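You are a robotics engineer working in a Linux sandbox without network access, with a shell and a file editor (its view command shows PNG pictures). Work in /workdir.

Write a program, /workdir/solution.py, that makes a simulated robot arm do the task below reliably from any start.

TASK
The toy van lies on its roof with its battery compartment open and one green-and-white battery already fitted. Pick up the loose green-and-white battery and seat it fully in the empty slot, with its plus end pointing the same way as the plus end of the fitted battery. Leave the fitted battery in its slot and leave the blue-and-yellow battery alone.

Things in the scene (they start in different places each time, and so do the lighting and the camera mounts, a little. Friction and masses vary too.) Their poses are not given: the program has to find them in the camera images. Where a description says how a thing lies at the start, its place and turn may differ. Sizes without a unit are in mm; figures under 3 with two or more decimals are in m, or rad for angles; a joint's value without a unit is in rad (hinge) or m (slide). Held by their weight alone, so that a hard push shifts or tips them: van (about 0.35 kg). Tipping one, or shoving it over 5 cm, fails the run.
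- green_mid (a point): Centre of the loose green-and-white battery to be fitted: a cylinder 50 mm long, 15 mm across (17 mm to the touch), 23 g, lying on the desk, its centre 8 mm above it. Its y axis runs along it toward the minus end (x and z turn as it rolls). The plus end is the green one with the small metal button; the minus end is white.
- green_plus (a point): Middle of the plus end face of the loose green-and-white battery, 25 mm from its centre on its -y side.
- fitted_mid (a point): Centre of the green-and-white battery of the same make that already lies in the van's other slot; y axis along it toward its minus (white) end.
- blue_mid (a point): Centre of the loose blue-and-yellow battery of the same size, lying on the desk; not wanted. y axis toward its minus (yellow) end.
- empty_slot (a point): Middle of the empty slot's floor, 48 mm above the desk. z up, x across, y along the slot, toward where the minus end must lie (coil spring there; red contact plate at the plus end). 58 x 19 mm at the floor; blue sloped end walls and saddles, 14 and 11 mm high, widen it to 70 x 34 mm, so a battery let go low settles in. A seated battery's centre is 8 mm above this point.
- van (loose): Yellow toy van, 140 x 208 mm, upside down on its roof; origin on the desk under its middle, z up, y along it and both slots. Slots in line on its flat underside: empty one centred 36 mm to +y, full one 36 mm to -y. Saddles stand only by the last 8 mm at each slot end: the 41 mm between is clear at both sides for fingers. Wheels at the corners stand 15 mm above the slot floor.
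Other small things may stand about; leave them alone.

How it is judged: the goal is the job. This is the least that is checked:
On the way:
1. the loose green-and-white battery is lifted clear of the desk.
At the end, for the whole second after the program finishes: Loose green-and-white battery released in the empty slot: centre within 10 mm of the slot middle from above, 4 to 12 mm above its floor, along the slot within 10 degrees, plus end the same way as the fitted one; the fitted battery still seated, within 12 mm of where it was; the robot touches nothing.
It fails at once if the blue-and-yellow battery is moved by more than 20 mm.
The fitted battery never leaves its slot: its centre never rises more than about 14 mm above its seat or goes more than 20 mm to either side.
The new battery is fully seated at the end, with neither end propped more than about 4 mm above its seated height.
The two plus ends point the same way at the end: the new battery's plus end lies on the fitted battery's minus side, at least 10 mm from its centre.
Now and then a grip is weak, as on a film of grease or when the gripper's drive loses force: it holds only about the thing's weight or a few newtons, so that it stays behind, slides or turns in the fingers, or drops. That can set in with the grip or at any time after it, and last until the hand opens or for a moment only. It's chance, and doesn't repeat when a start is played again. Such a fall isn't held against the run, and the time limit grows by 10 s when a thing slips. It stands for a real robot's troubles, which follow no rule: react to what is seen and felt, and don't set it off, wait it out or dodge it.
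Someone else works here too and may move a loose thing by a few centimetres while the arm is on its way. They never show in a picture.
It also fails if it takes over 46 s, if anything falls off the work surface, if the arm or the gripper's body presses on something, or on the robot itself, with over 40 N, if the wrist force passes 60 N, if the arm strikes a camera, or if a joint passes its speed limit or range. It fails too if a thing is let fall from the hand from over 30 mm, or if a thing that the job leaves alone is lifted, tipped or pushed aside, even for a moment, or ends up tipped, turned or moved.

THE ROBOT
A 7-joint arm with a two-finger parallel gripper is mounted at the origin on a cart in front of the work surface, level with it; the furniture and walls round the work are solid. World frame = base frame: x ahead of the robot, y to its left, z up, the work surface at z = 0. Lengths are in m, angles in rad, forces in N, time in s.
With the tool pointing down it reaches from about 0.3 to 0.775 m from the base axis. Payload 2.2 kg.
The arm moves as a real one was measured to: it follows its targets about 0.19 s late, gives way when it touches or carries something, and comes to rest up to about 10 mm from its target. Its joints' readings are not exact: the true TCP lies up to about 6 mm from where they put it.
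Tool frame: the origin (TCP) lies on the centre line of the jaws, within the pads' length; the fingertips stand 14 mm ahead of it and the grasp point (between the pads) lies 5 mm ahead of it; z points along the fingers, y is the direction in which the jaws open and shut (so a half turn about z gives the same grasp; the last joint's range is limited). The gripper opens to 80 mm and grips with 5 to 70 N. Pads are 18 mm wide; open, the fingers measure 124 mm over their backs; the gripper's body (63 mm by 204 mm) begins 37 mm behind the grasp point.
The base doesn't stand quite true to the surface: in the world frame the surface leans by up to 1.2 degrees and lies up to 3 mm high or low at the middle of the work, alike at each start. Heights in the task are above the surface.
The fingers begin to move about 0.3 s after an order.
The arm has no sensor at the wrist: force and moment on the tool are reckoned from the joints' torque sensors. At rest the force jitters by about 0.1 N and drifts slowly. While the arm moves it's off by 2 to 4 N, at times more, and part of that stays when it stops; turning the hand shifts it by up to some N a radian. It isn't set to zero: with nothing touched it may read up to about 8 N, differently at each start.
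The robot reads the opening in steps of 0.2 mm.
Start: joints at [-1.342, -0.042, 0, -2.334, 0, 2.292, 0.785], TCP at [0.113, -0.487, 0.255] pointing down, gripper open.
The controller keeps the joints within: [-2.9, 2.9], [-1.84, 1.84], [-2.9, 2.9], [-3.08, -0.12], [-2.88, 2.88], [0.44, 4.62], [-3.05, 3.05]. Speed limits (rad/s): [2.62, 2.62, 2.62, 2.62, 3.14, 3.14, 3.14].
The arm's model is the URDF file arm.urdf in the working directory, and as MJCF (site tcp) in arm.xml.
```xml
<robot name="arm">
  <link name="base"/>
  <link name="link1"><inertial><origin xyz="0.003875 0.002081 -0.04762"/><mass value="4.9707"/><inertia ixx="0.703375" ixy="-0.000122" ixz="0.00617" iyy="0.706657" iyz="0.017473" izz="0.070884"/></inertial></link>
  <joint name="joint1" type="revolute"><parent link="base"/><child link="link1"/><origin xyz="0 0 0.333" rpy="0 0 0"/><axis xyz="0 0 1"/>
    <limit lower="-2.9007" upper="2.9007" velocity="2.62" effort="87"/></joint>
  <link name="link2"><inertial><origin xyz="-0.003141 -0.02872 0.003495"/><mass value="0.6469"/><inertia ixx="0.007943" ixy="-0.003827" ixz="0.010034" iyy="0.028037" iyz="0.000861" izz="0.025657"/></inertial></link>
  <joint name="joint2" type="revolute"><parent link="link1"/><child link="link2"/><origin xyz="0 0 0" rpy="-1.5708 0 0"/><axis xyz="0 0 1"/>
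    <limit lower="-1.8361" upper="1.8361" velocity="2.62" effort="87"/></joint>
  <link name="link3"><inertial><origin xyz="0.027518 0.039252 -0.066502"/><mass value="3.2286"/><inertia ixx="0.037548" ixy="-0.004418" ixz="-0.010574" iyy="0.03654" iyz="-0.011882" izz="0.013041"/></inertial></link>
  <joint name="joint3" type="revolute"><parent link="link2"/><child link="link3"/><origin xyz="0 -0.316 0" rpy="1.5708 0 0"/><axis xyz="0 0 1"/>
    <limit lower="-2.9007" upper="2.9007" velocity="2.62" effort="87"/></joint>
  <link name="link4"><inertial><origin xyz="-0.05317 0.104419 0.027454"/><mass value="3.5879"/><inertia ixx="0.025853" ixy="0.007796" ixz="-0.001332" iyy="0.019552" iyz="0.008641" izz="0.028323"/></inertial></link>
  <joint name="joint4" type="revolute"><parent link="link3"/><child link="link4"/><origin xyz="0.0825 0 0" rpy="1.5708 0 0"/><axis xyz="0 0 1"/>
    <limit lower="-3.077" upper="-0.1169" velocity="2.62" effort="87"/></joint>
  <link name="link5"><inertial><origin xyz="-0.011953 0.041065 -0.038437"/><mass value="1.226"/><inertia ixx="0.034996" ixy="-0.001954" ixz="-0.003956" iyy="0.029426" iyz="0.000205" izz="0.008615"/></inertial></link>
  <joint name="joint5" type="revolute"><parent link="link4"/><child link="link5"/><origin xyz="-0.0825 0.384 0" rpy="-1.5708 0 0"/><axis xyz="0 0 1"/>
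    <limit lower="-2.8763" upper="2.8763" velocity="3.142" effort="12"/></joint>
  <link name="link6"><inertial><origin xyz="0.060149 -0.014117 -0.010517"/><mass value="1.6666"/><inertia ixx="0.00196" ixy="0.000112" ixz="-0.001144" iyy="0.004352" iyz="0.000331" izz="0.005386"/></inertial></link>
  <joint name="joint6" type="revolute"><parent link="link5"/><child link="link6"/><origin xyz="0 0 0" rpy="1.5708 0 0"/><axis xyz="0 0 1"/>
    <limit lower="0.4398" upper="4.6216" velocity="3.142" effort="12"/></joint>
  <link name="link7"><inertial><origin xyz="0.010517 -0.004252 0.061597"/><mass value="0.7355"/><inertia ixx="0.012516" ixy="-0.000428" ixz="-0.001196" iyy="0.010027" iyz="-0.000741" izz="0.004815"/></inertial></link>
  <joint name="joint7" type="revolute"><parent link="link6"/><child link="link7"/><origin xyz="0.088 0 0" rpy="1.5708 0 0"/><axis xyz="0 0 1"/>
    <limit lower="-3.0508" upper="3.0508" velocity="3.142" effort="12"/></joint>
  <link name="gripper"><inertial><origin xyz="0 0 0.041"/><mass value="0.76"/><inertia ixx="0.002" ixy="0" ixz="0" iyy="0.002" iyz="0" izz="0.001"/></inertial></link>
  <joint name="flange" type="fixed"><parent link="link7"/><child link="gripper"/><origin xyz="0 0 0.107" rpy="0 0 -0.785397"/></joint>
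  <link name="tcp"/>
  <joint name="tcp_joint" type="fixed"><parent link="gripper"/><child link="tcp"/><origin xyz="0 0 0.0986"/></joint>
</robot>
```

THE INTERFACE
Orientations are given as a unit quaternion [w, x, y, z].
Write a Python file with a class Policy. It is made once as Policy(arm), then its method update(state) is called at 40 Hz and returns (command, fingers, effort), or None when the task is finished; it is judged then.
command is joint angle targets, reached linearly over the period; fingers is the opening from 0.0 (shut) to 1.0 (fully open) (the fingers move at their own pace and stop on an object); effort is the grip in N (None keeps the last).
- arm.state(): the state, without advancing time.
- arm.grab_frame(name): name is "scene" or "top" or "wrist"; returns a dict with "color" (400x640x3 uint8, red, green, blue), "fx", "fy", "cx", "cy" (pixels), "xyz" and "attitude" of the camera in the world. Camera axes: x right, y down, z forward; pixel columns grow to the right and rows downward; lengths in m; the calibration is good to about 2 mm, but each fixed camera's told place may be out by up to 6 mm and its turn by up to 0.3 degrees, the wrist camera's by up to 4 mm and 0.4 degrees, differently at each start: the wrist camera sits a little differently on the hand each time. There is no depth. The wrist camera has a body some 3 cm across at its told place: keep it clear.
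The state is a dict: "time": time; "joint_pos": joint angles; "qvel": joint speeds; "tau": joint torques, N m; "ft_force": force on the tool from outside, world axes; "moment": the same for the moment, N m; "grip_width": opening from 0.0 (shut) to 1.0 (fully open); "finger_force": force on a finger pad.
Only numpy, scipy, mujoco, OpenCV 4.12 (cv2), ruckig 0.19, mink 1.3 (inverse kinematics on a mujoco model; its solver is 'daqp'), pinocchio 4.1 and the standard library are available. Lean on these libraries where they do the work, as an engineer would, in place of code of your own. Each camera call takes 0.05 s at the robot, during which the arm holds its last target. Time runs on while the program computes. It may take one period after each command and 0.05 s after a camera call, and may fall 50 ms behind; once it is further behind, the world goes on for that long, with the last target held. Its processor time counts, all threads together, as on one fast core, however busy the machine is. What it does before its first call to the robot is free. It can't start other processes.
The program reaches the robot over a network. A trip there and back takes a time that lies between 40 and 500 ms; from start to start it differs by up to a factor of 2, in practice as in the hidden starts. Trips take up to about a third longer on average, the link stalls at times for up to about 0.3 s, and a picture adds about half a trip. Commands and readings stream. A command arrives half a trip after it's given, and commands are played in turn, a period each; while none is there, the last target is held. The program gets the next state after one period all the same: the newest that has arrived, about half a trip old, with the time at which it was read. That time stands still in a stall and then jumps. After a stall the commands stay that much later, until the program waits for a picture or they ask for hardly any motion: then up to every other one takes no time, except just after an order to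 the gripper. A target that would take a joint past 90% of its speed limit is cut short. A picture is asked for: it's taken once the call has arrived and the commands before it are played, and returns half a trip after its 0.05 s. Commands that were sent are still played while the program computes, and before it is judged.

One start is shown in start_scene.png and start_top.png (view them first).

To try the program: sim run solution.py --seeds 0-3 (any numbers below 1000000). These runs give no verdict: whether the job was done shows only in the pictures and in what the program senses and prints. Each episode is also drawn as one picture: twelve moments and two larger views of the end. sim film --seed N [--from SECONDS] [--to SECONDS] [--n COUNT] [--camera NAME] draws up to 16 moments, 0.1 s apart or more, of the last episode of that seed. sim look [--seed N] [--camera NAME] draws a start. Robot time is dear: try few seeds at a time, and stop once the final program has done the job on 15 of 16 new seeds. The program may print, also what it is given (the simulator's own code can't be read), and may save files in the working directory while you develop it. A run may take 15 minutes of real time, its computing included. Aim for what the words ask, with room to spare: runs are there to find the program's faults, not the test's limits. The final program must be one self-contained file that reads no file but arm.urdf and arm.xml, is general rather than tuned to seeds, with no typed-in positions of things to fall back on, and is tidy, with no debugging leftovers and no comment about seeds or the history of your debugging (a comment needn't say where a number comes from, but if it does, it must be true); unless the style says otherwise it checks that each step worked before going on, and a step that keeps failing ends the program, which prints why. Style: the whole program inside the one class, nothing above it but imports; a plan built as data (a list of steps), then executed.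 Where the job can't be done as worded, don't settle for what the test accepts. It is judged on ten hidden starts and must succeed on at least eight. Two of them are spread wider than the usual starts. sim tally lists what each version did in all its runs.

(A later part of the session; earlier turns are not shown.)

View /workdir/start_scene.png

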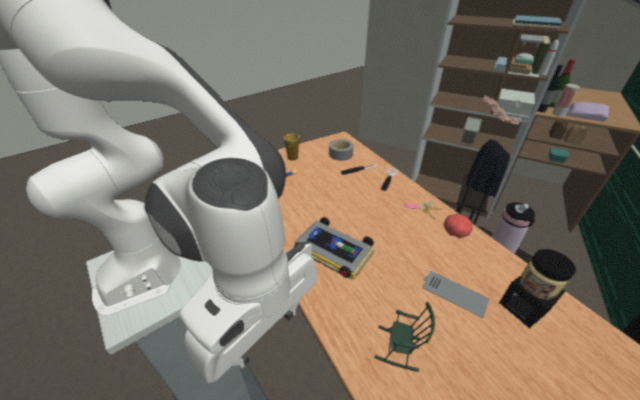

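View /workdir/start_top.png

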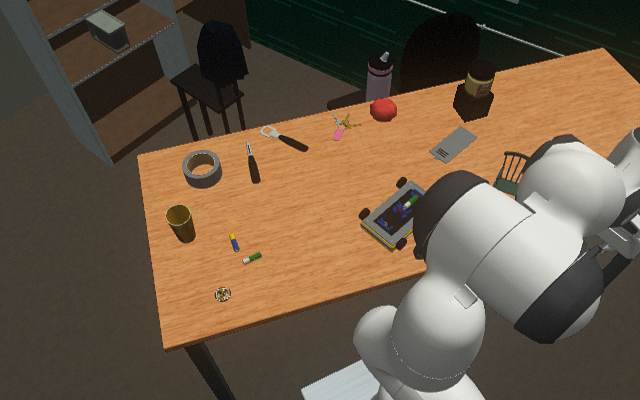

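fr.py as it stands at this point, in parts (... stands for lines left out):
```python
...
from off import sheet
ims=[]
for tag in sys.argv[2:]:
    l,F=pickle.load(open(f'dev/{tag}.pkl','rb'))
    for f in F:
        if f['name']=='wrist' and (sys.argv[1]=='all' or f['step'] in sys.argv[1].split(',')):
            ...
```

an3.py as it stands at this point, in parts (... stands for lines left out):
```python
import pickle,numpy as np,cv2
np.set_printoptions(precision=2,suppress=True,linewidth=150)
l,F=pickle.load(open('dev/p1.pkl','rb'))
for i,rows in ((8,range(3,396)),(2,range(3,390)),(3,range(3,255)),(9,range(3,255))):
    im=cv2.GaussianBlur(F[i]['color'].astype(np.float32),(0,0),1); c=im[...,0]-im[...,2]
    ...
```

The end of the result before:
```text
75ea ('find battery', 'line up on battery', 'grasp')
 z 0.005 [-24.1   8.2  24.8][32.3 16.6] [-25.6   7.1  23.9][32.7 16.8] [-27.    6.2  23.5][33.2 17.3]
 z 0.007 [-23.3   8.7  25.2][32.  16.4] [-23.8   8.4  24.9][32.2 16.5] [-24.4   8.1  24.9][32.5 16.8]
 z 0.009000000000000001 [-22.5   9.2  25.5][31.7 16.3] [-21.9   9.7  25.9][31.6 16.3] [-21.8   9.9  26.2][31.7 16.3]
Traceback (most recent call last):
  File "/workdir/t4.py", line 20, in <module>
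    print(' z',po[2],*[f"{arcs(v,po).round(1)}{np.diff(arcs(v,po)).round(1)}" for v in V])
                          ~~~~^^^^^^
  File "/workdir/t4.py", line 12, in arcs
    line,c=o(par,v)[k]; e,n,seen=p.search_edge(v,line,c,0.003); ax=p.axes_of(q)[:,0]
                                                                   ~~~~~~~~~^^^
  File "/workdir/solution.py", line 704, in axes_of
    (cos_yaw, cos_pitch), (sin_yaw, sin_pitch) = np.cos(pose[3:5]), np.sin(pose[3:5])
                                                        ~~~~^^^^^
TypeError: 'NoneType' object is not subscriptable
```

```bash
cd /workdir; wc -l solution.py; python3 - <<'E'
s=open('rep.py').read()
s=s.replace("SEG=[('p1',0,20),","SEG=[('75ea',0,9.6),('75ea',13.3,19),('5b13',0,10.2),('5b13',14.1,20.8),('p1',0,20),").replace("for t in ('p1','496f','c6f5')","for t in ('p1','496f','c6f5','75ea','5b13')")
s=s.replace("np.log([1.1,1.5,1.3,2,0.8,1.2,0.38,1,1,1,1,1,1,0.03,0.1])","np.log([1.1,1,1.1,1,1,1.2,0.5,1,.55,1.5,1.3,1,1.5,0.03,0.22])").replace("range(12):\n","range(8):\n")
open('rep.py','w').write(s)
E
OMP_NUM_THREADS=1 python3 rep.py | tail -2
cat > an7.py <<'E'
import pickle,numpy as np,mujoco,sys
np.set_printoptions(precision=2,suppress=True,linewidth=200,sign=' ')
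m=mujoco.MjModel.from_xml_path('arm.xml');d=mujoco.MjData(m)
def K(q):
    d.qpos[:]=q;mujoco.mj_forward(m,d);J=np.zeros((6,7));mujoco.mj_jacSite(m,d,J[:3],J[3:],0)
    return np.diag([44,33,55,28,38,28,11])+J.T@np.diag([430]*3+[34]*3)@J
S=[[[],[]] for j in range(7)]
for tag in sys.argv[1:]:
    l,F=pickle.load(open(f'dev/{tag}.pkl','rb'))
    C=np.array([e[2]+(e[3] if tag!='p1' else 0) for e in l]);V=np.array([e[0]['qvel'] for e in l])
    for i in range(16,len(l)):
        st=l[i][0]
        if np.ptp(C[i-12:i],axis=0).max()<1e-4 and st['finger_force']*(l[i][-1]>0)<0.1 and (tag=='p1' or l[i][4] not in('grasp','seat')):
            q=st['joint_pos']; t=K(q)@(C[i-1]-q)
            for j in range(7):
                if 0.006<abs(V[i,j])<0.03 and abs(V[i]).max()<0.05: S[j][int(V[i,j]>0)].append(t[j])
for j in range(7): print(j+1,*[(len(s),np.percentile(s,[15,50,85]) if s else None) for s in S[j]])
E
python3 an7.py p1 75ea 5b13
```

```text
720 solution.py
[ 1.553  0.978  1.099  0.958  1.612  1.607  0.755  1.547  0.584  2.715  1.72   0.714  2.071  0.017  0.266] [ 0.873  0.86   0.629  1.309  0.004  0.87   0.574]
[ 1.557  0.97   1.107  0.95   1.269  1.603  0.757  1.536  0.584  2.759  1.713  0.723  2.114  0.015  0.268] [ 0.885  0.863  0.623  1.308  0.207  0.868  0.608]
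1 (24, array([-1.14, -0.71, -0.12])) (9, array([-1.56, -0.27,  0.39]))
2 (34, array([-1.61, -0.82, -0.09])) (22, array([-0.66,  0.21,  1.43]))
3 (37, array([-1.45, -1.11, -0.73])) (22, array([-0.02,  0.57,  1.08]))
4 (10, array([-1.25, -1.12, -1.04])) (73, array([-0.12,  0.51,  0.97]))
5 (0, None) (0, None)
6 (32, array([-1.69, -1.35, -1.28])) (30, array([ 1.05,  1.31,  1.36]))
7 (48, array([-0.71, -0.64, -0.55])) (43, array([ 0.48,  0.56,  0.69]))
```

```bash
cd /workdir; mkdir -p looks; time (for s in $(seq 100 299); do f=$(sim look --seed $s --camera top | sed 's/picture: //'); mv $f looks/top_$s.png; done)
cat > t5.py <<'E'
from off import *
from multiprocessing import Pool
l,F=pickle.load(open('dev/p1.pkl','rb'))
def one(s):
    p=P(Arm(F[0]['st'])); p.verbose=False
    im=cv2.imread(f'looks/top_{s}.png'); v=p.see(dict(F[0],color=im[...,::-1].copy()))
    p.slot=p.spot_van(v,np.array([.55,0]),.55,.005)
    b=p.spot_loose_battery(v) if p.slot is not None else None
    for po,L in ((p.slot,.04),(b,.05)):
        if po is not None: cv2.arrowedLine(im,*[tuple(p.project(v,x).round().astype(int)) for x in (po[:3],p.along(po,L))],(255,0,255),1)
    cl=np.nan
    if b is not None:
        A=p.axes_of(b); pts=np.array([b[:3]+A@[x,y,0] for x in(-.032,0,.032) for y in np.linspace(-.102,.102,9)])
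        loc=(pts-p.along(p.slot,-.036))@p.axes_of(p.slot); cl=np.linalg.norm(np.maximum(abs(loc[:,:2])-[.104,.07],0),axis=1).min()
    cv2.putText(im,str(s),(135,95),0,.5,(255,255,255),1)
    return s,p.slot,b,cl,im[80:350,130:500]
with Pool(4) as Q: R=Q.map(one,range(100,300))
print('no van',[r[0] for r in R if r[1] is None],'no bat',[r[0] for r in R if r[2] is None])
S=np.array([r[1] for r in R if r[1] is not None]); B=np.array([r[2] for r in R if r[2] is not None])
print(S.min(0),S.max(0),B.min(0),B.max(0)); print(np.sort(np.degrees(S[:,3]))[[0,1,2,3,-3,-2,-1]])
R.sort(key=lambda r:-1 if np.isnan(r[3]) else r[3]); print([(r[0],round(r[3]*1000,0)) for r in R[:20]])
sheet([r[4] for r in R[:25]],'m.png',1850)
E
OMP_NUM_THREADS=1 python3 t5.py
```

View /workdir/m.png

```text
no van [] no bat [177, 190]
[ 0.3536 -0.3577  0.048   0.8727  0.    ] [0.6501 0.2679 0.048  3.1416 0.    ] [ 0.3973 -0.068   0.008  -3.1292  0.    ] [0.6926 0.2493 0.008  3.0569 0.    ]
[ 50.  50.  50.  50. 120. 180. 180.]
[(177, nan), (190, nan), (101, np.float64(0.0)), (108, np.float64(0.0)), (112, np.float64(0.0)), (115, np.float64(0.0)), (120, np.float64(0.0)), (131, np.float64(0.0)), (147, np.float64(0.0)), (151, np.float64(0.0)), (168, np.float64(0.0)), (191, np.float64(0.0)), (229, np.float64(0.0)), (233, np.float64(0.0)), (239, np.float64(0.0)), (241, np.float64(0.0)), (250, np.float64(0.0)), (255, np.float64(0.0)), (104, np.float64(8.0)), (279, np.float64(10.0))]

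real	6m35.084s
user	0m6.283s
sys	0m1.447s
```

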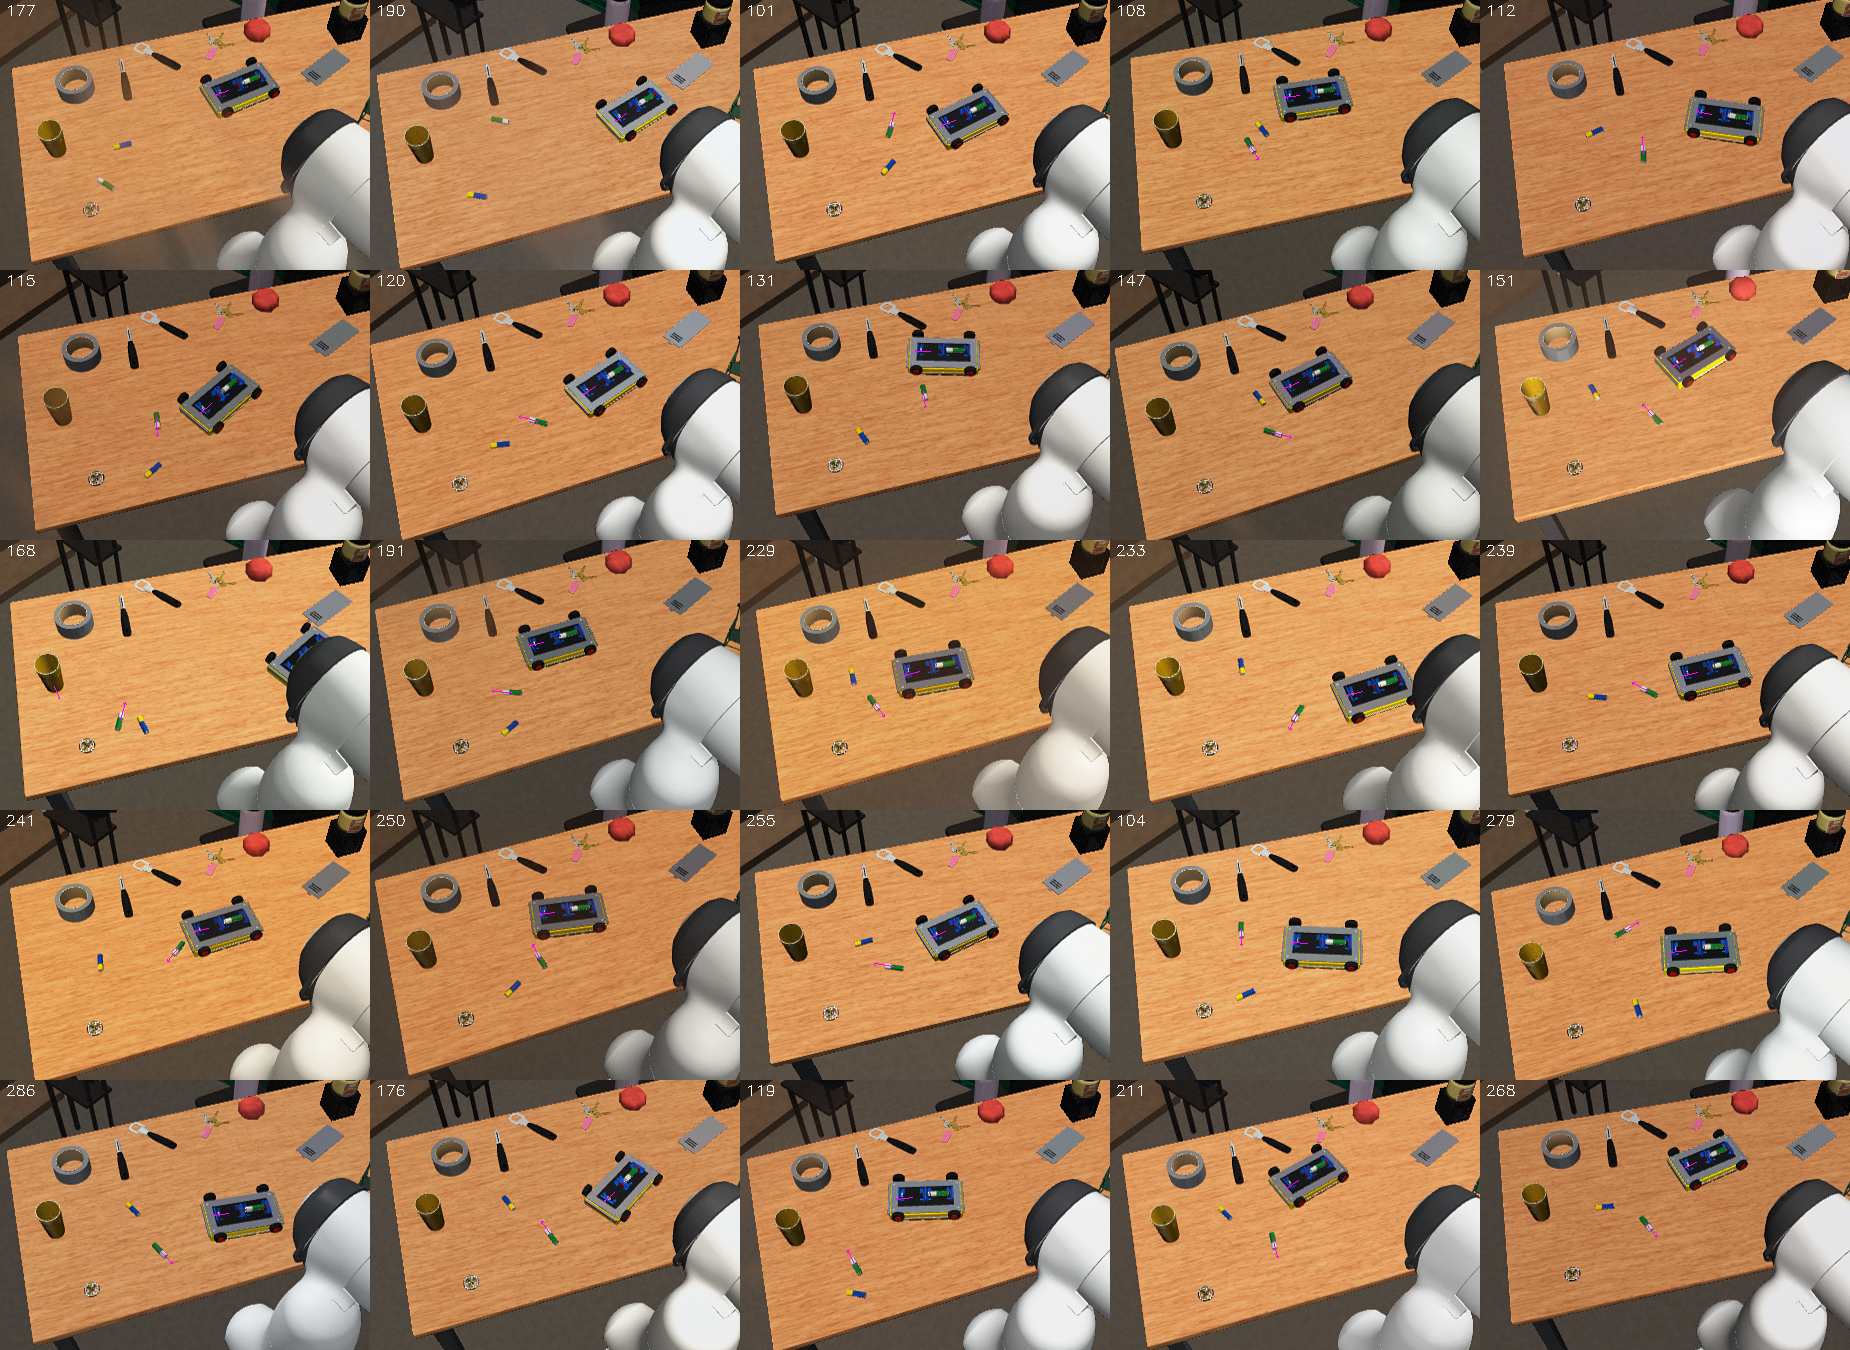

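```bash
cd /workdir; cat > t6.py <<'E'
from off import *
from multiprocessing import Pool
from scipy.spatial.transform import Rotation as Ro
l,F=pickle.load(open('dev/p1.pkl','rb'))
def one(s):
    p=P(Arm(F[0]['st'])); p.verbose=False
    im=cv2.imread(f'looks/top_{s}.png'); v=p.see(dict(F[0],color=im[...,::-1].copy()))
    p.slot=p.spot_van(v,np.array([.55,0]),.55,.005); b=p.spot_loose_battery(v)
    if b is None or s==168: return
    r,g,bl=cv2.split(v['image']); m=((bl>r+15)&(bl>g+15))|((g-bl>110)&(g>0.78*r))
    uv=np.argwhere(m)[:,::-1]; ray=np.c_[uv,np.ones(len(uv))]@np.linalg.inv(v['lens']).T@v['axes'].T; W=v['eye']+ray*((.008-v['eye'][2])/ray[:,2])[:,None]
    W=W[[not p.on_van(np.r_[w,0,0]) and np.linalg.norm(w-p.along(p.slot,-.036))>.135 for w in W]]; loc=(W-b[:3])@p.axes_of(b)
    near=loc[abs(loc[:,0])<.012]
    return s,p.slot,b,abs(near[:,1]).min() if len(near) else 1, np.linalg.norm(loc,axis=1).min() if len(loc) else 1
import os
if not os.path.exists('dev/lay.pkl'):
    with Pool(4) as Q: pickle.dump([r for r in Q.map(one,range(100,300)) if r],open('dev/lay.pkl','wb'))
R=pickle.load(open('dev/lay.pkl','rb'))
print('blue lateral',sorted((round(r[3]*1000),r[0]) for r in R)[:10],'blue any',sorted((round(r[4]*1000),r[0]) for r in R)[:10])
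p=P(Arm(F[0]['st']))
pts=[(y,x,.048) for y in np.linspace(-.104,.104,27) for x in np.linspace(-.051,.051,11)]
pts+=[(sy*.074+.017*np.sin(a),sx*x,.046+.017*np.cos(a)) for sy in(-1,1) for sx in(-1,1) for x in(.053,.062,.07) for a in np.linspace(-1.57,1.57,7)]
pts+=[(y,x,.063) for y in (-.071,-.05,-.025,0,.071) for x in(-.018,0,.018)]
pts=np.array(pts)
def clear(slot,b,dy,dx,roll):
    W=p.along(slot,-.036)*[1,1,0]+pts@p.axes_of(slot).T
    A=p.hand_axes(b[3]+dy)@Ro.from_euler('x',roll).as_matrix()
    d=min(.006,(.007-.029*abs(np.sin(roll))))
    T=p.along(b,dx)-A[:,2]*(.014-d); L=(W-T)@A
    q=np.c_[abs(L[:,0])-.0315,abs(L[:,1])-.102,L[:,2]+.032]
    return (np.linalg.norm(np.maximum(q,0),axis=1)+np.minimum(q.max(1),0)).min()
rng=np.random.default_rng(0)
for jit in (0,.03):
  out=[]
  for s,slot,b,*_ in R:
    for k in range(1 if not jit else 4):
      a=rng.uniform(0,6.3); bb=b+jit*np.r_[np.cos(a),np.sin(a),0,5*rng.normal(),0]
      c0=clear(slot,bb,0,0,0)
      if c0<.004:
        f=lambda Y,X,Rr:max(clear(slot,bb,y,x,r) for y in Y for x in X for r in Rr)
        Y=np.linspace(-.5,.5,7); X=(-.006,0,.006); Rr=np.linspace(-.17,.17,5)
        out.append([s,*1000*np.array([c0,f(Y,X,[0]),f([0],X,Rr),f(Y,X,Rr),f(Y/2+1.57,[0],[0])])])
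  out=np.array(out); print(jit,len(out),(out[:,1:]<3).sum(0)); print(out.round()[:20 if not jit else 0])
E
OMP_NUM_THREADS=1 python3 t6.py
```

```text
blue lateral [(43, 109), (43, 243), (45, 108), (46, 231), (47, 209), (55, 294), (57, 252), (57, 263), (77, 127), (80, 105)] blue any [(43, 243), (44, 109), (46, 231), (47, 108), (47, 209), (49, 128), (49, 201), (53, 133), (53, 281), (54, 263)]
0 12 [12  4  1  1  3]
[[101.   0.  18.  19.  29.  57.]
 [108.  -2.  28.  15.  29.  65.]
 [115. -13.   0.   3.  13.  26.]
 [147.  -7.   0.   4.  15.  24.]
 [151.   0.  26.  20.  30.  65.]
 [191.   0.  28.  15.  30.  27.]
 [229.  -7.   0.   6.  14.  30.]
 [233.   3.  45.  23.  49.  33.]
 [239.  -9.  18.   8.  23.   0.]
 [241. -15.  -4.   0.   1. -15.]
 [250.  -1.  16.   7.  16.  -7.]
 [255.   2.  51.  24.  53.  14.]]
0.03 50 [47 18 10  6 11]
[]
```

```bash
cd /workdir; cp solution.py dev/v1.py; python3 - <<'E'
s=open('solution.py').read()
def between(a,b,new):
    global s
    i=s.index(a); j=s.index(b,i); s=s[:i]+new+s[j:]
def rep(a,b):
    global s
    assert a in s,a; s=s.replace(a,b)
s='import itertools\n\n'+s
between('    """Fits the loose','    # ------------------------------------------------------------------ steps','''    """Fits the loose green-and-white battery into the toy van's empty slot.

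    The pose of a battery or of the slot is [x, y, z, yaw, pitch]: its middle and the
    direction toward its minus end. The hand points down and is commanded as
    [x, y, z, yaw, roll]; its x axis, the wrist camera's side, is kept toward the minus end.
    """

    PERIOD = 0.025
    TRIES = 4

    # Things (m).
    RADIUS, HALF_LENGTH, THICKNESS = 0.0075, 0.025, 0.017
    LABEL = (-0.0243, 0.0078, 0.0243)    # along a battery: green begins, white begins, white ends
    REST = 0.008                         # a battery's centre above what it lies on
    FLOOR = 0.048                        # the slots' floor above the desk
    SLOT_OFFSET = 0.036                  # a slot's middle from the van's
    BAY = (0.076, 0.032)                 # half length and width of the dark bay round the slots
    VAN = (0.104, 0.070)                 # half length and width of the van

    # Hand (m, N).
    STROKE, RELEASE_GAP = 0.080, 0.028
    TIP, PAD_WIDTH, FINGER_THICKNESS = 0.014, 0.018, 0.014
    BODY = (0.0315, 0.102, -0.032)       # half sizes along x and y, and z of its underside
    GRIP_FORCE, LOOSE_FORCE, STOP_FORCE = 30.0, 5.0, 8.0

    # Arm. Its stiffness and friction are rough fits to logged moves.
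    JOINT_STIFFNESS = np.array([44, 33, 55, 28, 38, 28, 11])
    HAND_STIFFNESS = np.array([430, 430, 430, 34, 34, 34])
    FRICTION = np.array([0.65, 0.7, 0.7, 0.75, 1.1, 1.15, 0.5])
    YAW_REACH = 2.98                     # the last joint's range in use
    SEARCH_HEIGHT, CARRY_HEIGHT, HOVER = 0.25, 0.14, 0.042

    # Colour mixes in which a region is brighter than its surroundings.
    GREEN, WHITE, DARK, NOT_WOOD = (-0.5, 1, -0.5), (0, 0, 1), (-1, 0, 0), (-1, 0, 1)

    def __init__(self, arm):
        self.arm = arm
        self.model = mujoco.MjModel.from_xml_path("arm.xml")
        self.data = mujoco.MjData(self.model)
        self.ik = mink.Configuration(self.model)
        self.hand_task = mink.FrameTask("tcp", "site", 1.0, 0.5, lm_damping=1e-6)
        self.elbow_task = mink.PostureTask(self.model, cost=[0, 0, 0.1, 0, 0, 0, 0])
        self.elbow_task.set_target(np.zeros(7))
        self.van_picture, self.van_relief = self.draw_van(), self.shape_van()

        self.state = arm.state()
        self.joints = np.array(self.state["joint_pos"])
        self.ik.update(self.joints)
        position, axes = self.tcp()
        self.setpoint = np.r_[position, np.arctan2(axes[1, 0], axes[0, 0]), 0.0]
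        self.push = np.zeros(7)          # torque added to overcome each joint's friction
        self.gap, self.effort = self.STROKE, self.GRIP_FORCE

        self.mount = None                # the wrist camera's told pose on the hand
        self.mount_shift = None          # its true place less its told place
        self.slot = self.battery = None  # latest poses
        self.neighbours = np.zeros((0, 3))   # points on the blue-and-yellow battery
        self.grip = None                 # how the battery is to be taken
        self.grip_depth = None           # the held battery's centre ahead of the TCP
        self.in_hand = None              # the held battery's pose in the tool frame
        self.last_held = None            # where the hand last had the battery
        self.pick_place = None           # the hand's pose when it took the battery off the desk

        plan = [
            # step, what it does, where to go on if it fails, and if the battery has dropped
            ("survey", self.survey, "survey", None),
            ("inspect van", self.inspect_van, "survey", None),
            ("find battery", self.find_battery, "find battery", None),
            ("line up on battery", self.line_up_on_battery, "find battery", None),
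            ("grasp", self.grasp, "inspect van", None),
            ("lift", self.lift, "lay down", "find battery"),
            ("carry", self.carry, "lay down", "find battery"),
            ("line up on slot", self.line_up_on_slot, "carry", "release"),
            ("seat", self.seat, "line up on slot", "release"),
            ("release", self.release, "release", None),
            ("verify", self.verify, "find battery", None),
        ]
        self.running = self.execute(plan)

    def update(self, state):
        self.state = state
        if self.holding():
            self.last_held = self.tcp()[0]
        try:
            next(self.running)
        except StopIteration:
            return None
        lead = np.linalg.solve(self.stiffness(), self.push)
        return self.joints + lead, self.gap / self.STROKE, self.effort

    def execute(self, plan):
        """Runs the plan. A step yields once a period and returns why it failed, or None."""
        names = [row[0] for row in plan]
        failures = dict.fromkeys(names, 0)
        index = 0
        while index < len(plan):
            name, step, if_failed, if_dropped = plan[index]
            problem = yield from step()
            if problem is None:
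                index += 1
                continue
            failures[name] += 1
            if failures[name] == self.TRIES:
                print(f"Giving up: '{name}' failed {self.TRIES} times: {problem}.")
                return
            print(f"{self.state['time']:.1f} s: '{name}' failed: {problem}.")
            index = names.index(if_dropped if if_dropped and not self.holding() else if_failed)
        print(f"Battery seated after {self.state['time']:.1f} s.")

'''.replace('"lay down"','"find battery"'))
between('    def survey(','    def fitted_seat(','''    def survey(self):
        """Finds the van and the loose battery roughly, with the fixed cameras."""
        yield from self.pause(0.05)
        if self.mount is None:
            self.look("wrist")
        matches = []
        for camera in ("top", "scene"):
            view = self.look(camera)
            matches.append((*self.spot_van(view, np.array([0.55, 0.0]), 0.55, 0.005), view))
            if matches[-1][0] > 0.65:
                break
        score, slot, view = max(matches, key=lambda match: match[0])
        if score < 0.4:
            return "no fixed camera sees the van"
        _, self.slot = self.spot_van(view, self.van_middle(slot), 0.125, 0.0025)
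        self.battery = self.spot_loose_battery(matches[0][2])
        return None

    def inspect_van(self):
        """Measures the van from above and checks which way the fitted battery lies."""
        for _ in range(2):
            yield from self.travel(self.along(self.slot, -0.05), self.SEARCH_HEIGHT, self.slot[3])
            view = self.look("wrist")
            if self.locate_slot(view) and self.fitted_is_seated(view):
                return None
        return "cannot make out the van with its fitted battery"

    def find_battery(self):
        """Empties the hand and searches until the wrist camera has the loose battery."""
        if self.holding():
            yield from self.lay_down()
        self.gap = self.STROKE
        if self.battery is not None and (yield from self.view_battery()):
            return None
        places = [0.5 * np.array([np.cos(bearing), np.sin(bearing)]) for bearing in (0.0, 0.5, -0.5)]
        if self.last_held is not None:
            places.insert(0, self.last_held)
        for place in places:
            yield from self.travel(place, self.SEARCH_HEIGHT, self.slot[3])
            for camera in ("wrist", "top", "scene"):
                self.battery = self.spot_loose_battery(self.look(camera))
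                if self.battery is not None and (yield from self.view_battery()):
                    return None
        self.battery = None
        return "cannot see the loose battery"

    def line_up_on_battery(self):
        """Hovers with the jaws over the battery until a fresh picture agrees."""
        for _ in range(4):
            self.grip = self.plan_grip()
            if self.grip is None:
                return "the battery is turned beyond the wrist's range"
            self.gap, before = self.grip["gap"], self.battery
            yield from self.hover_over(self.grasp_target(self.grip))
            if not self.locate_battery(self.look("wrist")):
                return "lost sight of the battery"
            if self.close_to(self.battery, before, 0.006, 0.1):
                return None
        return "the battery's measured place keeps changing"

    def grasp(self):
        """Lowers the jaws round the battery, checks it is between them and closes."""
        aim = self.grasp_target(self.grip)
        reached = yield from self.touch_down(aim, overshoot=0.006, ease=0.001)
        if reached > aim[2] + 0.005:
            return "the hand met something on the way down"
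        view = self.look("wrist")
        pose = self.fit_battery([view], self.battery)
        if pose is None:
            return "the battery is not between the jaws"
        along, across, depth = self.in_tool(view, pose)[:3]
        if abs(along) > 0.010 or abs(across) > 0.008:
            return "the battery is not between the jaws"
        self.battery, self.grip_depth = pose, depth
        if self.pick_place is None or not self.on_van(pose[:3]):
            self.pick_place = self.setpoint
        yield from self.set_gap(0.0)
        if not self.holding():
            yield from self.set_gap(self.grip["gap"])
            return "the jaws did not close on the battery"
        return None

    def lift(self):
        """Lifts the battery and checks that it came along and lies well in the jaws."""
        yield from self.move(np.r_[self.setpoint[:2], self.CARRY_HEIGHT, self.setpoint[3:]])
        yield from self.pause(0.1)
        return self.check_hold(self.look("wrist"))

    def carry(self):
        """Brings the battery over the van and measures the slot afresh."""
        for height in (self.CARRY_HEIGHT + 0.02, self.SEARCH_HEIGHT):
            yield from self.travel(self.along(self.slot, -0.04), height, self.slot[3])
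            view = self.look("wrist")
            problem = self.check_hold(view)
            if problem or self.locate_slot(view):
                return problem
        return "cannot make out the van"

    def line_up_on_slot(self):
        """Hovers with the battery over the slot until a picture of both agrees."""
        for _ in range(4):
            aim = self.seat_target()
            yield from self.hover_over(aim)
            problem = self.check_hold_and_slot()
            if problem or self.close_to(self.seat_target(), aim, 0.005, 0.05):
                return problem
        return "the slot's measured place keeps changing"

    def seat(self):
        """Lowers the battery into the slot and checks it is there before letting go."""
        yield from self.touch_down(self.seat_target(), overshoot=0.003, ease=0.0)
        problem = self.check_hold_and_slot()
        if problem:
            return problem
        along, across, up = self.from_seat(self.battery)
        low_end = up - self.HALF_LENGTH * abs(np.sin(self.battery[4]))
        if abs(along) > 0.005 or abs(across) > 0.005 or low_end > 0.006:
            return "the battery did not go down into the slot"
        return None

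    def release(self):
        """Opens the jaws a little and lifts them out."""
        yield from self.set_gap(self.RELEASE_GAP)
        if self.opening() < self.RELEASE_GAP - 0.004:
            return "the jaws did not open"
        yield from self.move(self.raised(self.setpoint, self.HOVER), speed=0.15)
        yield from self.settle()
        return None

    def verify(self):
        """Checks from two viewpoints that both batteries lie in their slots."""
        self.gap = self.STROKE
        views = [self.look("wrist")]
        yield from self.travel(self.along(self.slot, -0.055), self.CARRY_HEIGHT + 0.02, self.slot[3])
        views.append(self.look("wrist"))
        if not (self.locate_slot(views[1]) and self.fitted_is_seated(views[1])):
            return "cannot make out the van with its fitted battery"
        slot = self.fit_slot(views, self.slot)
        self.slot = self.slot if slot is None else slot
        self.battery = self.fit_battery(views, self.raised(self.slot, self.REST), tilt=0.1)
        if self.battery is None:
            return "no battery is seen in the slot"
        along, across, up = self.from_seat(self.battery)
        high_end = up + self.HALF_LENGTH * abs(self.battery[4] - self.slot[4])
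        if (abs(along) > 0.007 or abs(across) > 0.005 or high_end > 0.003
                or abs(self.wrap(self.battery[3] - self.slot[3])) > 0.14):
            return "the battery is not fully seated"
        return None

    # ----------------------------------------------------------- step helpers

    def view_battery(self):
        """Measures the battery from above where it is thought to lie; False if it isn't seen."""
        height = max(self.CARRY_HEIGHT, self.battery[2] + 0.11)
        yield from self.travel(self.along(self.battery, -0.03), height, self.battery[3])
        return self.locate_battery(self.look("wrist"))

    def lay_down(self):
        """Lays a badly held battery where it was taken; a loose grip lets it turn level there."""
        yield from self.travel(self.pick_place, self.CARRY_HEIGHT, self.pick_place[3])
        if self.holding():
            aim = np.r_[self.pick_place[:3], self.setpoint[3], self.pick_place[4]]
            yield from self.move(self.raised(aim, self.HOVER))
            self.effort = self.LOOSE_FORCE
            yield from self.touch_down(aim, overshoot=0.003, ease=0.0)
            self.effort = self.GRIP_FORCE
            yield from self.set_gap(self.RELEASE_GAP)
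        self.battery = np.r_[self.last_held[:2], self.REST, self.setpoint[3], 0.0]

    def check_hold(self, view):
        """Measures the battery in the jaws; returns what is wrong with the hold, or None."""
        if not self.holding():
            self.battery = None
            return "the battery slipped out"
        position, axes = view["hand"]
        guess = np.r_[position + self.grip_depth * axes[:, 2], self.heading(axes)]
        pose = self.fit_battery([view], guess, rise=0.0015, tilt=0.15)
        if pose is None or abs(pose[4]) > 0.3:
            return "the battery has turned in the jaws"
        self.battery, self.in_hand = pose, self.in_tool(view, pose)
        return "the battery has slid along the jaws" if abs(self.in_hand[0]) > 0.010 else None

    def check_hold_and_slot(self):
        """Measures both in one close picture; returns what is wrong, or None."""
        view = self.look("wrist")
        problem = self.check_hold(view)
        if problem:
            return problem
        slot = self.fit_slot([view], self.slot)
        if slot is None:
            return "the van is not where it was"
        self.slot = slot
        return None

    def plan_grip(self):
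        """Picks the plainest grip that keeps the hand off the van and the other battery.

        The hand may be turned off the battery's line (closing turns the battery to it),
        shifted along it, rolled to raise one end of its body, and opened less.
        """
        van = np.r_[self.van_middle(self.slot), self.slot[2]] + self.van_relief @ self.axes_of(self.slot).T
        points = np.vstack([van, self.neighbours])
        points = points[(np.linalg.norm(points - self.battery[:3], axis=1) < 0.14)
                        & (points[:, 2] > self.battery[2] - 0.003)]
        best, lowest = None, np.inf
        for turn, roll, shift, slack in itertools.product(
                (0, 0.17, -0.17, 0.33, -0.33, 0.5, -0.5), (0, 0.08, -0.08, 0.15, -0.15),
                (0, 0.005, -0.005), (0.017, 0.011)):
            cost = 4 * abs(turn) + 20 * abs(roll) + 200 * abs(shift) + 100 * (0.017 - slack)
            gap = self.THICKNESS / np.cos(turn) + self.PAD_WIDTH * np.tan(abs(turn)) + slack
            back = gap / 2 + self.FINGER_THICKNESS
            bite = self.REST - 0.001 - back * np.sin(abs(roll))    # fingertips past the battery's centre
            if cost >= lowest or bite < 0.002:
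                continue
            grip = {"turn": turn, "roll": roll, "shift": shift, "gap": gap, "depth": self.TIP - bite}
            target = self.grasp_target(grip)
            if abs(target[3] - self.middle_yaw(target)) > self.YAW_REACH:
                continue
            local = (points - target[:3]) @ self.hand_axes(target)
            clearance = min(self.clearance(local, self.BODY),
                            self.clearance(local, (self.PAD_WIDTH / 2, back, self.TIP)))
            cost += 800 * max(0.0, 0.008 - clearance)
            if cost < lowest:
                best, lowest = grip, cost
        return best

    @staticmethod
    def clearance(points, box):
        """Least signed distance of tool-frame points from a box that is open to the wrist."""
        outside = np.c_[abs(points[:, :2]), points[:, 2]] - box
        distances = np.linalg.norm(np.maximum(outside, 0), axis=1) + np.minimum(outside.max(axis=1), 0)
        return distances.min(initial=np.inf)

    def grasp_target(self, grip):
        yaw = self.setpoint[3] + self.wrap(self.battery[3] + grip["turn"] - self.setpoint[3])
        target = np.r_[self.along(self.battery, grip["shift"]), yaw, grip["roll"]]
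        target[:3] -= grip["depth"] * self.hand_axes(target)[:, 2]
        return target

    def seat_target(self):
        """Where the hand holds the battery's lower end on the slot's floor."""
        yaw = self.setpoint[3] + self.wrap(self.slot[3] - self.in_hand[3] - self.setpoint[3])
        target = np.r_[self.slot[:3], yaw, 0.0]
        target[:3] -= self.hand_axes(target) @ self.in_hand[:3]
        target[2] += self.REST + self.HALF_LENGTH * abs(np.sin(self.in_hand[4]))
        target[2] = max(target[2], self.slot[2] + self.TIP)
        return target

    def holding(self):
        return self.gap == 0.0 and 0.012 < self.opening() < 0.021

    def opening(self):
        return self.state["grip_width"] * self.STROKE

''')
between('    def fitted_seat(','    # ----------------------------------------------------------------- motion','''    def fitted_seat(self):
        return self.raised(np.r_[self.along(self.slot, -2 * self.SLOT_OFFSET), self.slot[3:]], self.REST)

    def fitted_is_seated(self, view):
        seat = self.fitted_seat()
        pose = self.fit_battery([view], seat, rise=0.003)
        return pose is not None and np.linalg.norm(pose[:3] - seat[:3]) < 0.010

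    def from_seat(self, pose):
        """A battery's offset from its seat in the empty slot: along, across, up."""
        return (pose[:3] - self.slot[:3]) @ self.axes_of(self.slot) - [0, 0, self.REST]

    def van_middle(self, slot):
        return self.along(slot, -self.SLOT_OFFSET)[:2]

    def on_van(self, points):
        local = (points[..., :2] - self.van_middle(self.slot)) @ self.axes_of(self.slot)[:2, :2]
        return np.all(abs(local) < self.VAN, axis=-1)

''')
rep("ruckig.InputParameter(4)","ruckig.InputParameter(5)"); rep("ruckig.Trajectory(4)","ruckig.Trajectory(5)"); rep("ruckig.Ruckig(4)","ruckig.Ruckig(5)")
rep("[speed] * 3 + [2.0]","[speed] * 3 + [2.0, 0.5]"); rep("[1.0] * 3 + [6.0]","[1.0] * 3 + [6.0, 3.0]"); rep("[6.0] * 3 + [40.0]","[6.0] * 3 + [40.0, 20.0]")
rep('"""Moves in a straight line; ends early, returning True, once stop() holds."""','"""Moves in a straight line; ends early once stop() holds."""')
rep("                return True\n            self.command","                return\n            self.command"); rep("            yield\n        return False\n","            yield\n")
rep("self.hand_axes(setpoint[3])","self.hand_axes(setpoint)")
rep("each is led past its stiction in the way it moves","each is pushed past its friction in the way it moves")
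between('    def travel(','    def settle(','''    def travel(self, place, height, yaw):
        """Rises clear of the things, goes to a place and comes to rest."""
        if self.setpoint[2] < self.CARRY_HEIGHT - 0.03:
            yield from self.move(np.r_[self.setpoint[:2], self.CARRY_HEIGHT - 0.01, self.setpoint[3:]])
        middle = self.middle_yaw(place)
        yaw = middle + np.clip(self.wrap(yaw - middle), -self.YAW_REACH, self.YAW_REACH)
        yield from self.move(np.r_[place[:2], height, yaw, 0.0])
        yield from self.settle()

    def hover_over(self, target):
        above = self.raised(target, self.HOVER)
        if self.setpoint[2] < above[2] - 0.01:
            yield from self.move(np.r_[self.setpoint[:2], above[2], self.setpoint[3:]], speed=0.15)
        yield from self.move(above, speed=0.2)
        yield from self.trim()

    def touch_down(self, target, overshoot, ease):
        """Lowers the hand until it rests lightly on something, and gives the height reached.

        It then eases off upward. A dropped battery stops it too.
        """
        unloaded, was_holding = self.state["ft_force"][2], self.holding()

        def stop():
            pressing = self.state["ft_force"][2] - unloaded > self.STOP_FORCE
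            return pressing or (was_holding and not self.holding())

        yield from self.move(self.raised(target, 0.007), speed=0.06, stop=stop)
        yield from self.move(self.raised(target, -overshoot), speed=0.03, stop=stop)
        yield from self.settle(stop=stop)
        reached = self.tcp()[0][2]
        yield from self.move(np.r_[self.setpoint[:2], reached + ease, self.setpoint[3:]], speed=0.1)
        yield from self.settle()
        return reached

    def trim(self):
        """Nudges the joints that stuck off their targets until the hand is over its own."""
        yield from self.settle()
        for _ in range(2):
            if np.linalg.norm(self.tcp()[0][:2] - self.setpoint[:2]) < 0.0025:
                return
            error = self.joints - self.state["joint_pos"]
            way = np.sign(error)
            withstood = way * (self.push + self.stiffness() @ error)
            self.push = way * np.clip(withstood, self.FRICTION, 2 * self.FRICTION) * (abs(error) > 0.001)
            yield from self.pause(0.1)
            yield from self.settle()

''')
between('    def reachable_yaw(','    # -------------------------------------------------------- finding','')
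between('    def spot_van(','    def spot_batteries(','''    def shape_van(self):
        """Points on the van's top (along, across, above the slot floor), from its middle."""
        plate = itertools.product(np.linspace(-0.104, 0.104, 27), np.linspace(-0.051, 0.051, 11), [0.0])
        wheels = [(axle + 0.017 * np.sin(angle), side * out, 0.017 * np.cos(angle) - 0.002)
                  for axle in (-0.074, 0.074) for side in (-1, 1) for out in (0.053, 0.062, 0.070)
                  for angle in np.linspace(-np.pi / 2, np.pi / 2, 7)]
        walls = itertools.product((-0.071, -0.057, -0.015, 0.0, 0.015, 0.057, 0.071), (-0.017, 0.017), [0.013])
        fitted = itertools.product(np.linspace(-0.061, -0.011, 6), (-0.005, 0.005), [0.015])
        return np.array([*plate, *wheels, *walls, *fitted])

    def spot_van(self, view, centre, reach, cell):
        """Matches the van's picture to the view laid flat; gives the score and a rough slot pose."""
        pattern = cv2.resize(self.van_picture, None, fx=0.001 / cell, fy=0.001 / cell,
                             interpolation=cv2.INTER_AREA)
        size = int(2 * reach / cell)
        matches = []
        for yaw in np.arange(0, 2 * np.pi, np.pi / 18):
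            axes = self.axes_of([0, 0, 0, yaw, 0])
            corner = np.r_[centre, self.FLOOR + 0.004] - reach * (axes[:, 0] + axes[:, 1])
            grid = np.c_[cell * axes[:, :2], corner - view["eye"]]
            flat = cv2.warpPerspective(view["image"], view["lens"] @ view["axes"].T @ grid, (size, size),
                                       flags=cv2.INTER_LINEAR | cv2.WARP_INVERSE_MAP)
            _, score, _, at = cv2.minMaxLoc(cv2.matchTemplate(flat, pattern, cv2.TM_CCOEFF_NORMED))
            middle = (np.array(at) + (np.array(pattern.shape[1::-1]) - 1) / 2) * cell
            place = corner + axes[:, :2] @ (middle + [self.SLOT_OFFSET, 0])
            matches.append((score, np.r_[place[:2], self.FLOOR, yaw, 0.0]))
        return max(matches, key=lambda match: match[0])

    def locate_slot(self, view):
        """Updates the slot's pose from a wrist view of the whole van; False if it isn't seen."""
        score, rough = self.spot_van(view, self.van_middle(self.slot), 0.18, 0.004)
        slot = self.fit_slot([view], rough) if score > 0.4 else None
        if slot is not None:
            self.slot = slot
        return slot is not None

''')
rep("(green > 1.25 * red + 5) & (green > 1.4 * blue + 5)","(green > 0.97 * red + 3) & (green > 1.25 * blue + 8)")
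rep('''            ray = view["axes"] @ np.linalg.solve(view["lens"], np.r_[centres[label], 1])
            depth = (height - view["eye"][2]) / ray[2]
            middle = view["eye"] + depth * ray
''','''            middle = self.cast(view, centres[label], height)
            depth = (middle - view["eye"]) @ view["axes"][:, 2]
''')
rep("on_desk = [pose for pose in self.spot_batteries(view, self.REST)]","on_desk = self.spot_batteries(view, self.REST)")
rep("on_top = [pose for pose in self.spot_batteries(view, self.FLOOR + self.REST) if self.on_van(pose)]","on_top = [pose for pose in self.spot_batteries(view, self.FLOOR + self.REST) if self.on_van(pose[:3])]")
between('    def locate_battery(','    # ------------------------------------------------------ measuring','''    def locate_battery(self, view):
        """Updates the loose battery's pose from a wrist view; False if it isn't seen."""
        for guess in self.loose_candidates(view):
            pose = self.fit_battery([view], guess, rise=0.008, tilt=0.1 if guess[2] > self.FLOOR else 0.01)
            if pose is not None and abs(pose[2] - guess[2]) < 0.022:
                self.battery, self.neighbours = pose, self.spot_neighbours(view)
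                return True
        return False

    def spot_neighbours(self, view):
        """Points on top of whatever is blue or yellow on the desk, apart from the van."""
        red, green, blue = cv2.split(view["image"][::3, ::3])
        coloured = (blue > 1.3 * np.maximum(red, green) + 10) | ((green > 0.75 * red) & (blue < 0.25 * red))
        pixels = 3 * np.argwhere(coloured & (red + blue > green))[:, ::-1]
        low, high = (self.cast(view, pixels, height) for height in (self.REST, self.FLOOR + self.REST))
        return low[~self.on_van(low) & ~self.on_van(high)] + [0, 0, self.REST]

''')
rep('''def fit_battery(self, views, guess, spread=(0.01, 0.01, 0.005, 0.2, 0.1)):
        """Fits the label's outline. Shading narrows it, so each colour's radius is left free."""''','''def fit_battery(self, views, guess, rise=0.005, tilt=0.01):
        """Fits the label's outline; rise and tilt say how unsure the guess's height and pitch are.

        Shading narrows the outline, so each colour's radius is fitted too.
        """''')
rep("np.r_[spread, 0.0005, 0.0005]","np.array([0.01, 0.01, rise, 0.2, tilt, 0.0006, 0.0006])")
rep("np.r_[guess, 0.007, 0.007]","np.r_[guess, 0.0068, 0.0068]")
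rep("wide, long = self.BAY","long, wide = self.BAY")
rep('''(((8.2, 12.5, 13.7), (8.2, 2.0, 13.7)),      # mm, in the tool frame: tip,
                 ((8.2, 14.0, 1.5), (8.2, 14.0, 12.0)),      # back,
                 ((-8.2, 1.5, -1.5), (-8.2, 7.0, -1.5)))     # the pad's far upper edge''','''(((8.2, 12.5, 10.7), (8.2, 2.0, 10.7)),      # mm from the jaw's face: front,
                 ((8.2, 14.0, -1.5), (8.2, 14.0, 9.0)),      # back,
                 ((-8.2, 1.5, -4.5), (-8.2, 7.0, -4.5)))     # the pad's far upper edge''')
rep('''    @staticmethod
    def sample(''','''    @staticmethod
    def cast(view, pixels, height):
        """Where the rays through pixels meet the level plane at a height."""
        rays = np.insert(pixels, 2, 1, axis=-1) @ np.linalg.inv(view["lens"]).T @ view["axes"].T
        return view["eye"] + rays * (height - view["eye"][2]) / rays[..., 2:]

    @staticmethod
    def sample(''')
between('    def hand_axes(','    def along(','''    @staticmethod
    def hand_axes(setpoint):
        return Rotation.from_euler("xz", [np.pi + setpoint[4], setpoint[3]]).as_matrix()

    @staticmethod
    def heading(axes):
        """Yaw and pitch of a frame's x axis."""
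        return np.array([np.arctan2(axes[1, 0], axes[0, 0]), np.arcsin(axes[2, 0])])

    def in_tool(self, view, pose):
        """A pose's place in the tool frame of a wrist view, and its yaw and pitch less the hand's."""
        position, axes = view["hand"]
        return np.r_[(pose[:3] - position) @ axes, self.wrap(pose[3:] - self.heading(axes))]

    @staticmethod
    def raised(pose, height):
        return pose + [0, 0, height, 0, 0]

''')
open('solution.py','w').write(s)
s=open('wrap.txt').read()
s=s.replace("[(n,w(n,f),b) for n,f,b in plan]","[(n,w(n,f),b,c) for n,f,b,c in plan]")
s=s.replace("if n in('grasp','seat') and hasattr(s,'touch'): print('     touch dz %.1f F %.1f'%(s.touch[0]*1000,s.touch[1]),'tcp',s.tcp()[0]*1000)","if n=='grasp' and s.grip_depth: print('     grip',{k:round(float(v),3) for k,v in s.grip.items()},'depth %.1f'%(s.grip_depth*1000))")
s+='''    def touch_down(s,t,**k):
        r=yield from super().touch_down(t,**k); print('     touch dz %.1f'%(1000*(r-t[2]))); return r
'''
open('wrap.txt','w').write(s)
s=open('t5.py').read()
s=s.replace("p.slot=p.spot_van(v,np.array([.55,0]),.55,.005)","sc,p.slot=p.spot_van(v,np.array([.55,0]),.55,.005); p.slot=p.spot_van(v,p.van_middle(p.slot),.125,.0025)[1]")
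s=s.replace("    cv2.putText","    cl=sc\n    if b is not None:\n        p.battery=b; p.setpoint[3]=p.middle_yaw(b)+np.clip(p.wrap(b[3]-p.middle_yaw(b)),-2.98,2.98); t=time.time(); g=p.plan_grip(); n=len(p.loose_candidates(v))\n        if g['turn'] or g['roll'] or g['shift'] or n>1: print(s,n,{k:round(float(x),3) for k,x in g.items()},round(time.time()-t,3))\n    cv2.putText").replace("R[:25]","R[:10]")
open('t5.py','w').write(s)
E
OMP_NUM_THREADS=1 python3 t5.py
```

```text
141 2 {'turn': 0.0, 'roll': 0.0, 'shift': 0.0, 'gap': 0.034, 'depth': 0.007} 0.015
143 1 {'turn': 0.17, 'roll': 0.0, 'shift': 0.0, 'gap': 0.037, 'depth': 0.007} 0.016
145 2 {'turn': 0.0, 'roll': 0.0, 'shift': 0.0, 'gap': 0.034, 'depth': 0.007} 0.017
147 1 {'turn': -0.17, 'roll': 0.15, 'shift': 0.0, 'gap': 0.037, 'depth': 0.012} 0.022
150 1 {'turn': -0.17, 'roll': 0.0, 'shift': 0.0, 'gap': 0.037, 'depth': 0.007} 0.015
151 1 {'turn': 0.0, 'roll': -0.08, 'shift': 0.0, 'gap': 0.034, 'depth': 0.009} 0.016
168 1 {'turn': 0.33, 'roll': 0.0, 'shift': 0.0, 'gap': 0.041, 'depth': 0.007} 0.015
232 2 {'turn': 0.0, 'roll': 0.0, 'shift': 0.0, 'gap': 0.034, 'depth': 0.007} 0.017
233 1 {'turn': -0.17, 'roll': 0.0, 'shift': 0.0, 'gap': 0.037, 'depth': 0.007} 0.02
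239 2 {'turn': 0.5, 'roll': 0.0, 'shift': 0.0, 'gap': 0.046, 'depth': 0.007} 0.033
241 1 {'turn': 0.0, 'roll': 0.15, 'shift': 0.0, 'gap': 0.034, 'depth': 0.012} 0.045
295 2 {'turn': 0.0, 'roll': 0.0, 'shift': 0.0, 'gap': 0.034, 'depth': 0.007} 0.012
297 1 {'turn': 0.17, 'roll': 0.0, 'shift': 0.0, 'gap': 0.037, 'depth': 0.007} 0.016
131 2 {'turn': 0.0, 'roll': 0.08, 'shift': 0.005, 'gap': 0.034, 'depth': 0.009} 0.02
135 2 {'turn': 0.0, 'roll': 0.0, 'shift': 0.0, 'gap': 0.034, 'depth': 0.007} 0.02
136 1 {'turn': -0.17, 'roll': 0.0, 'shift': 0.0, 'gap': 0.037, 'depth': 0.007} 0.017
138 1 {'turn': 0.17, 'roll': 0.0, 'shift': 0.0, 'gap': 0.037, 'depth': 0.007} 0.015
178 1 {'turn': 0.17, 'roll': 0.0, 'shift': 0.0, 'gap': 0.037, 'depth': 0.007} 0.013
180 1 {'turn': -0.17, 'roll': 0.0, 'shift': 0.0, 'gap': 0.037, 'depth': 0.007} 0.014
182 2 {'turn': 0.17, 'roll': 0.0, 'shift': 0.0, 'gap': 0.037, 'depth': 0.007} 0.017
186 1 {'turn': 0.17, 'roll': 0.0, 'shift': 0.0, 'gap': 0.037, 'depth': 0.007} 0.01
190 1 {'turn': 0.17, 'roll': 0.0, 'shift': 0.0, 'gap': 0.037, 'depth': 0.007} 0.019
245 1 {'turn': 0.17, 'roll': 0.0, 'shift': 0.0, 'gap': 0.037, 'depth': 0.007} 0.01
246 2 {'turn': 0.0, 'roll': 0.0, 'shift': 0.0, 'gap': 0.034, 'depth': 0.007} 0.013
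250 1 {'turn': -0.33, 'roll': 0.0, 'shift': 0.0, 'gap': 0.041, 'depth': 0.007} 0.02
255 1 {'turn': 0.17, 'roll': 0.0, 'shift': 0.0, 'gap': 0.037, 'depth': 0.007} 0.012
270 1 {'turn': 0.17, 'roll': 0.0, 'shift': 0.0, 'gap': 0.037, 'depth': 0.007} 0.013
276 2 {'turn': 0.0, 'roll': 0.0, 'shift': 0.0, 'gap': 0.034, 'depth': 0.007} 0.013
279 2 {'turn': 0.0, 'roll': 0.0, 'shift': 0.0, 'gap': 0.034, 'depth': 0.007} 0.011
101 1 {'turn': 0.0, 'roll': -0.08, 'shift': 0.0, 'gap': 0.034, 'depth': 0.009} 0.024
108 2 {'turn': -0.5, 'roll': 0.0, 'shift': 0.0, 'gap': 0.046, 'depth': 0.007} 0.016
155 2 {'turn': 0.0, 'roll': 0.0, 'shift': 0.0, 'gap': 0.034, 'depth': 0.007} 0.014
164 2 {'turn': 0.0, 'roll': 0.0, 'shift': 0.0, 'gap': 0.034, 'depth': 0.007} 0.018
208 1 {'turn': -0.17, 'roll': 0.0, 'shift': 0.0, 'gap': 0.037, 'depth': 0.007} 0.015
263 2 {'turn': 0.0, 'roll': 0.0, 'shift': 0.0, 'gap': 0.034, 'depth': 0.007} 0.013
264 2 {'turn': 0.0, 'roll': 0.0, 'shift': 0.0, 'gap': 0.034, 'depth': 0.007} 0.019
267 2 {'turn': 0.0, 'roll': 0.0, 'shift': 0.0, 'gap': 0.034, 'depth': 0.007} 0.02
115 1 {'turn': -0.5, 'roll': 0.08, 'shift': 0.0, 'gap': 0.046, 'depth': 0.01} 0.039
120 1 {'turn': 0.17, 'roll': 0.0, 'shift': 0.0, 'gap': 0.037, 'depth': 0.007} 0.017
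121 1 {'turn': 0.17, 'roll': 0.0, 'shift': 0.0, 'gap': 0.037, 'depth': 0.007} 0.013
123 2 {'turn': 0.0, 'roll': 0.0, 'shift': 0.0, 'gap': 0.034, 'depth': 0.007} 0.016
191 1 {'turn': 0.33, 'roll': 0.0, 'shift': 0.0, 'gap': 0.041, 'depth': 0.007} 0.017
195 1 {'turn': -0.17, 'roll': 0.0, 'shift': 0.0, 'gap': 0.037, 'depth': 0.007} 0.011
201 3 {'turn': 0.0, 'roll': 0.0, 'shift': 0.0, 'gap': 0.034, 'depth': 0.007} 0.013
229 2 {'turn': 0.17, 'roll': 0.08, 'shift': 0.0, 'gap': 0.037, 'depth': 0.01} 0.025
283 1 {'turn': -0.17, 'roll': 0.0, 'shift': 0.0, 'gap': 0.037, 'depth': 0.007} 0.015
291 2 {'turn': 0.0, 'roll': 0.0, 'shift': 0.0, 'gap': 0.034, 'depth': 0.007} 0.017
292 3 {'turn': 0.0, 'roll': 0.0, 'shift': 0.0, 'gap': 0.034, 'depth': 0.007} 0.019
no van [] no bat []
[ 0.3536 -0.3577  0.048   0.8727  0.    ] [0.6501 0.2679 0.048  3.1416 0.    ] [ 0.3974 -0.0686  0.008  -3.1237  0.    ] [0.6915 0.249  0.008  3.0781 0.    ]
[ 50.  50.  50.  50. 120. 180. 180.]
[(295, 534.0), (168, 550.0), (244, 569.0), (130, 650.0), (223, 666.0), (224, 679.0), (106, 686.0), (137, 691.0), (103, 691.0), (187, 713.0), (207, 721.0), (291, 726.0), (281, 727.0), (121, 729.0), (161, 731.0), (150, 735.0), (109, 741.0), (100, 744.0), (141, 744.0), (197, 744.0)]
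```

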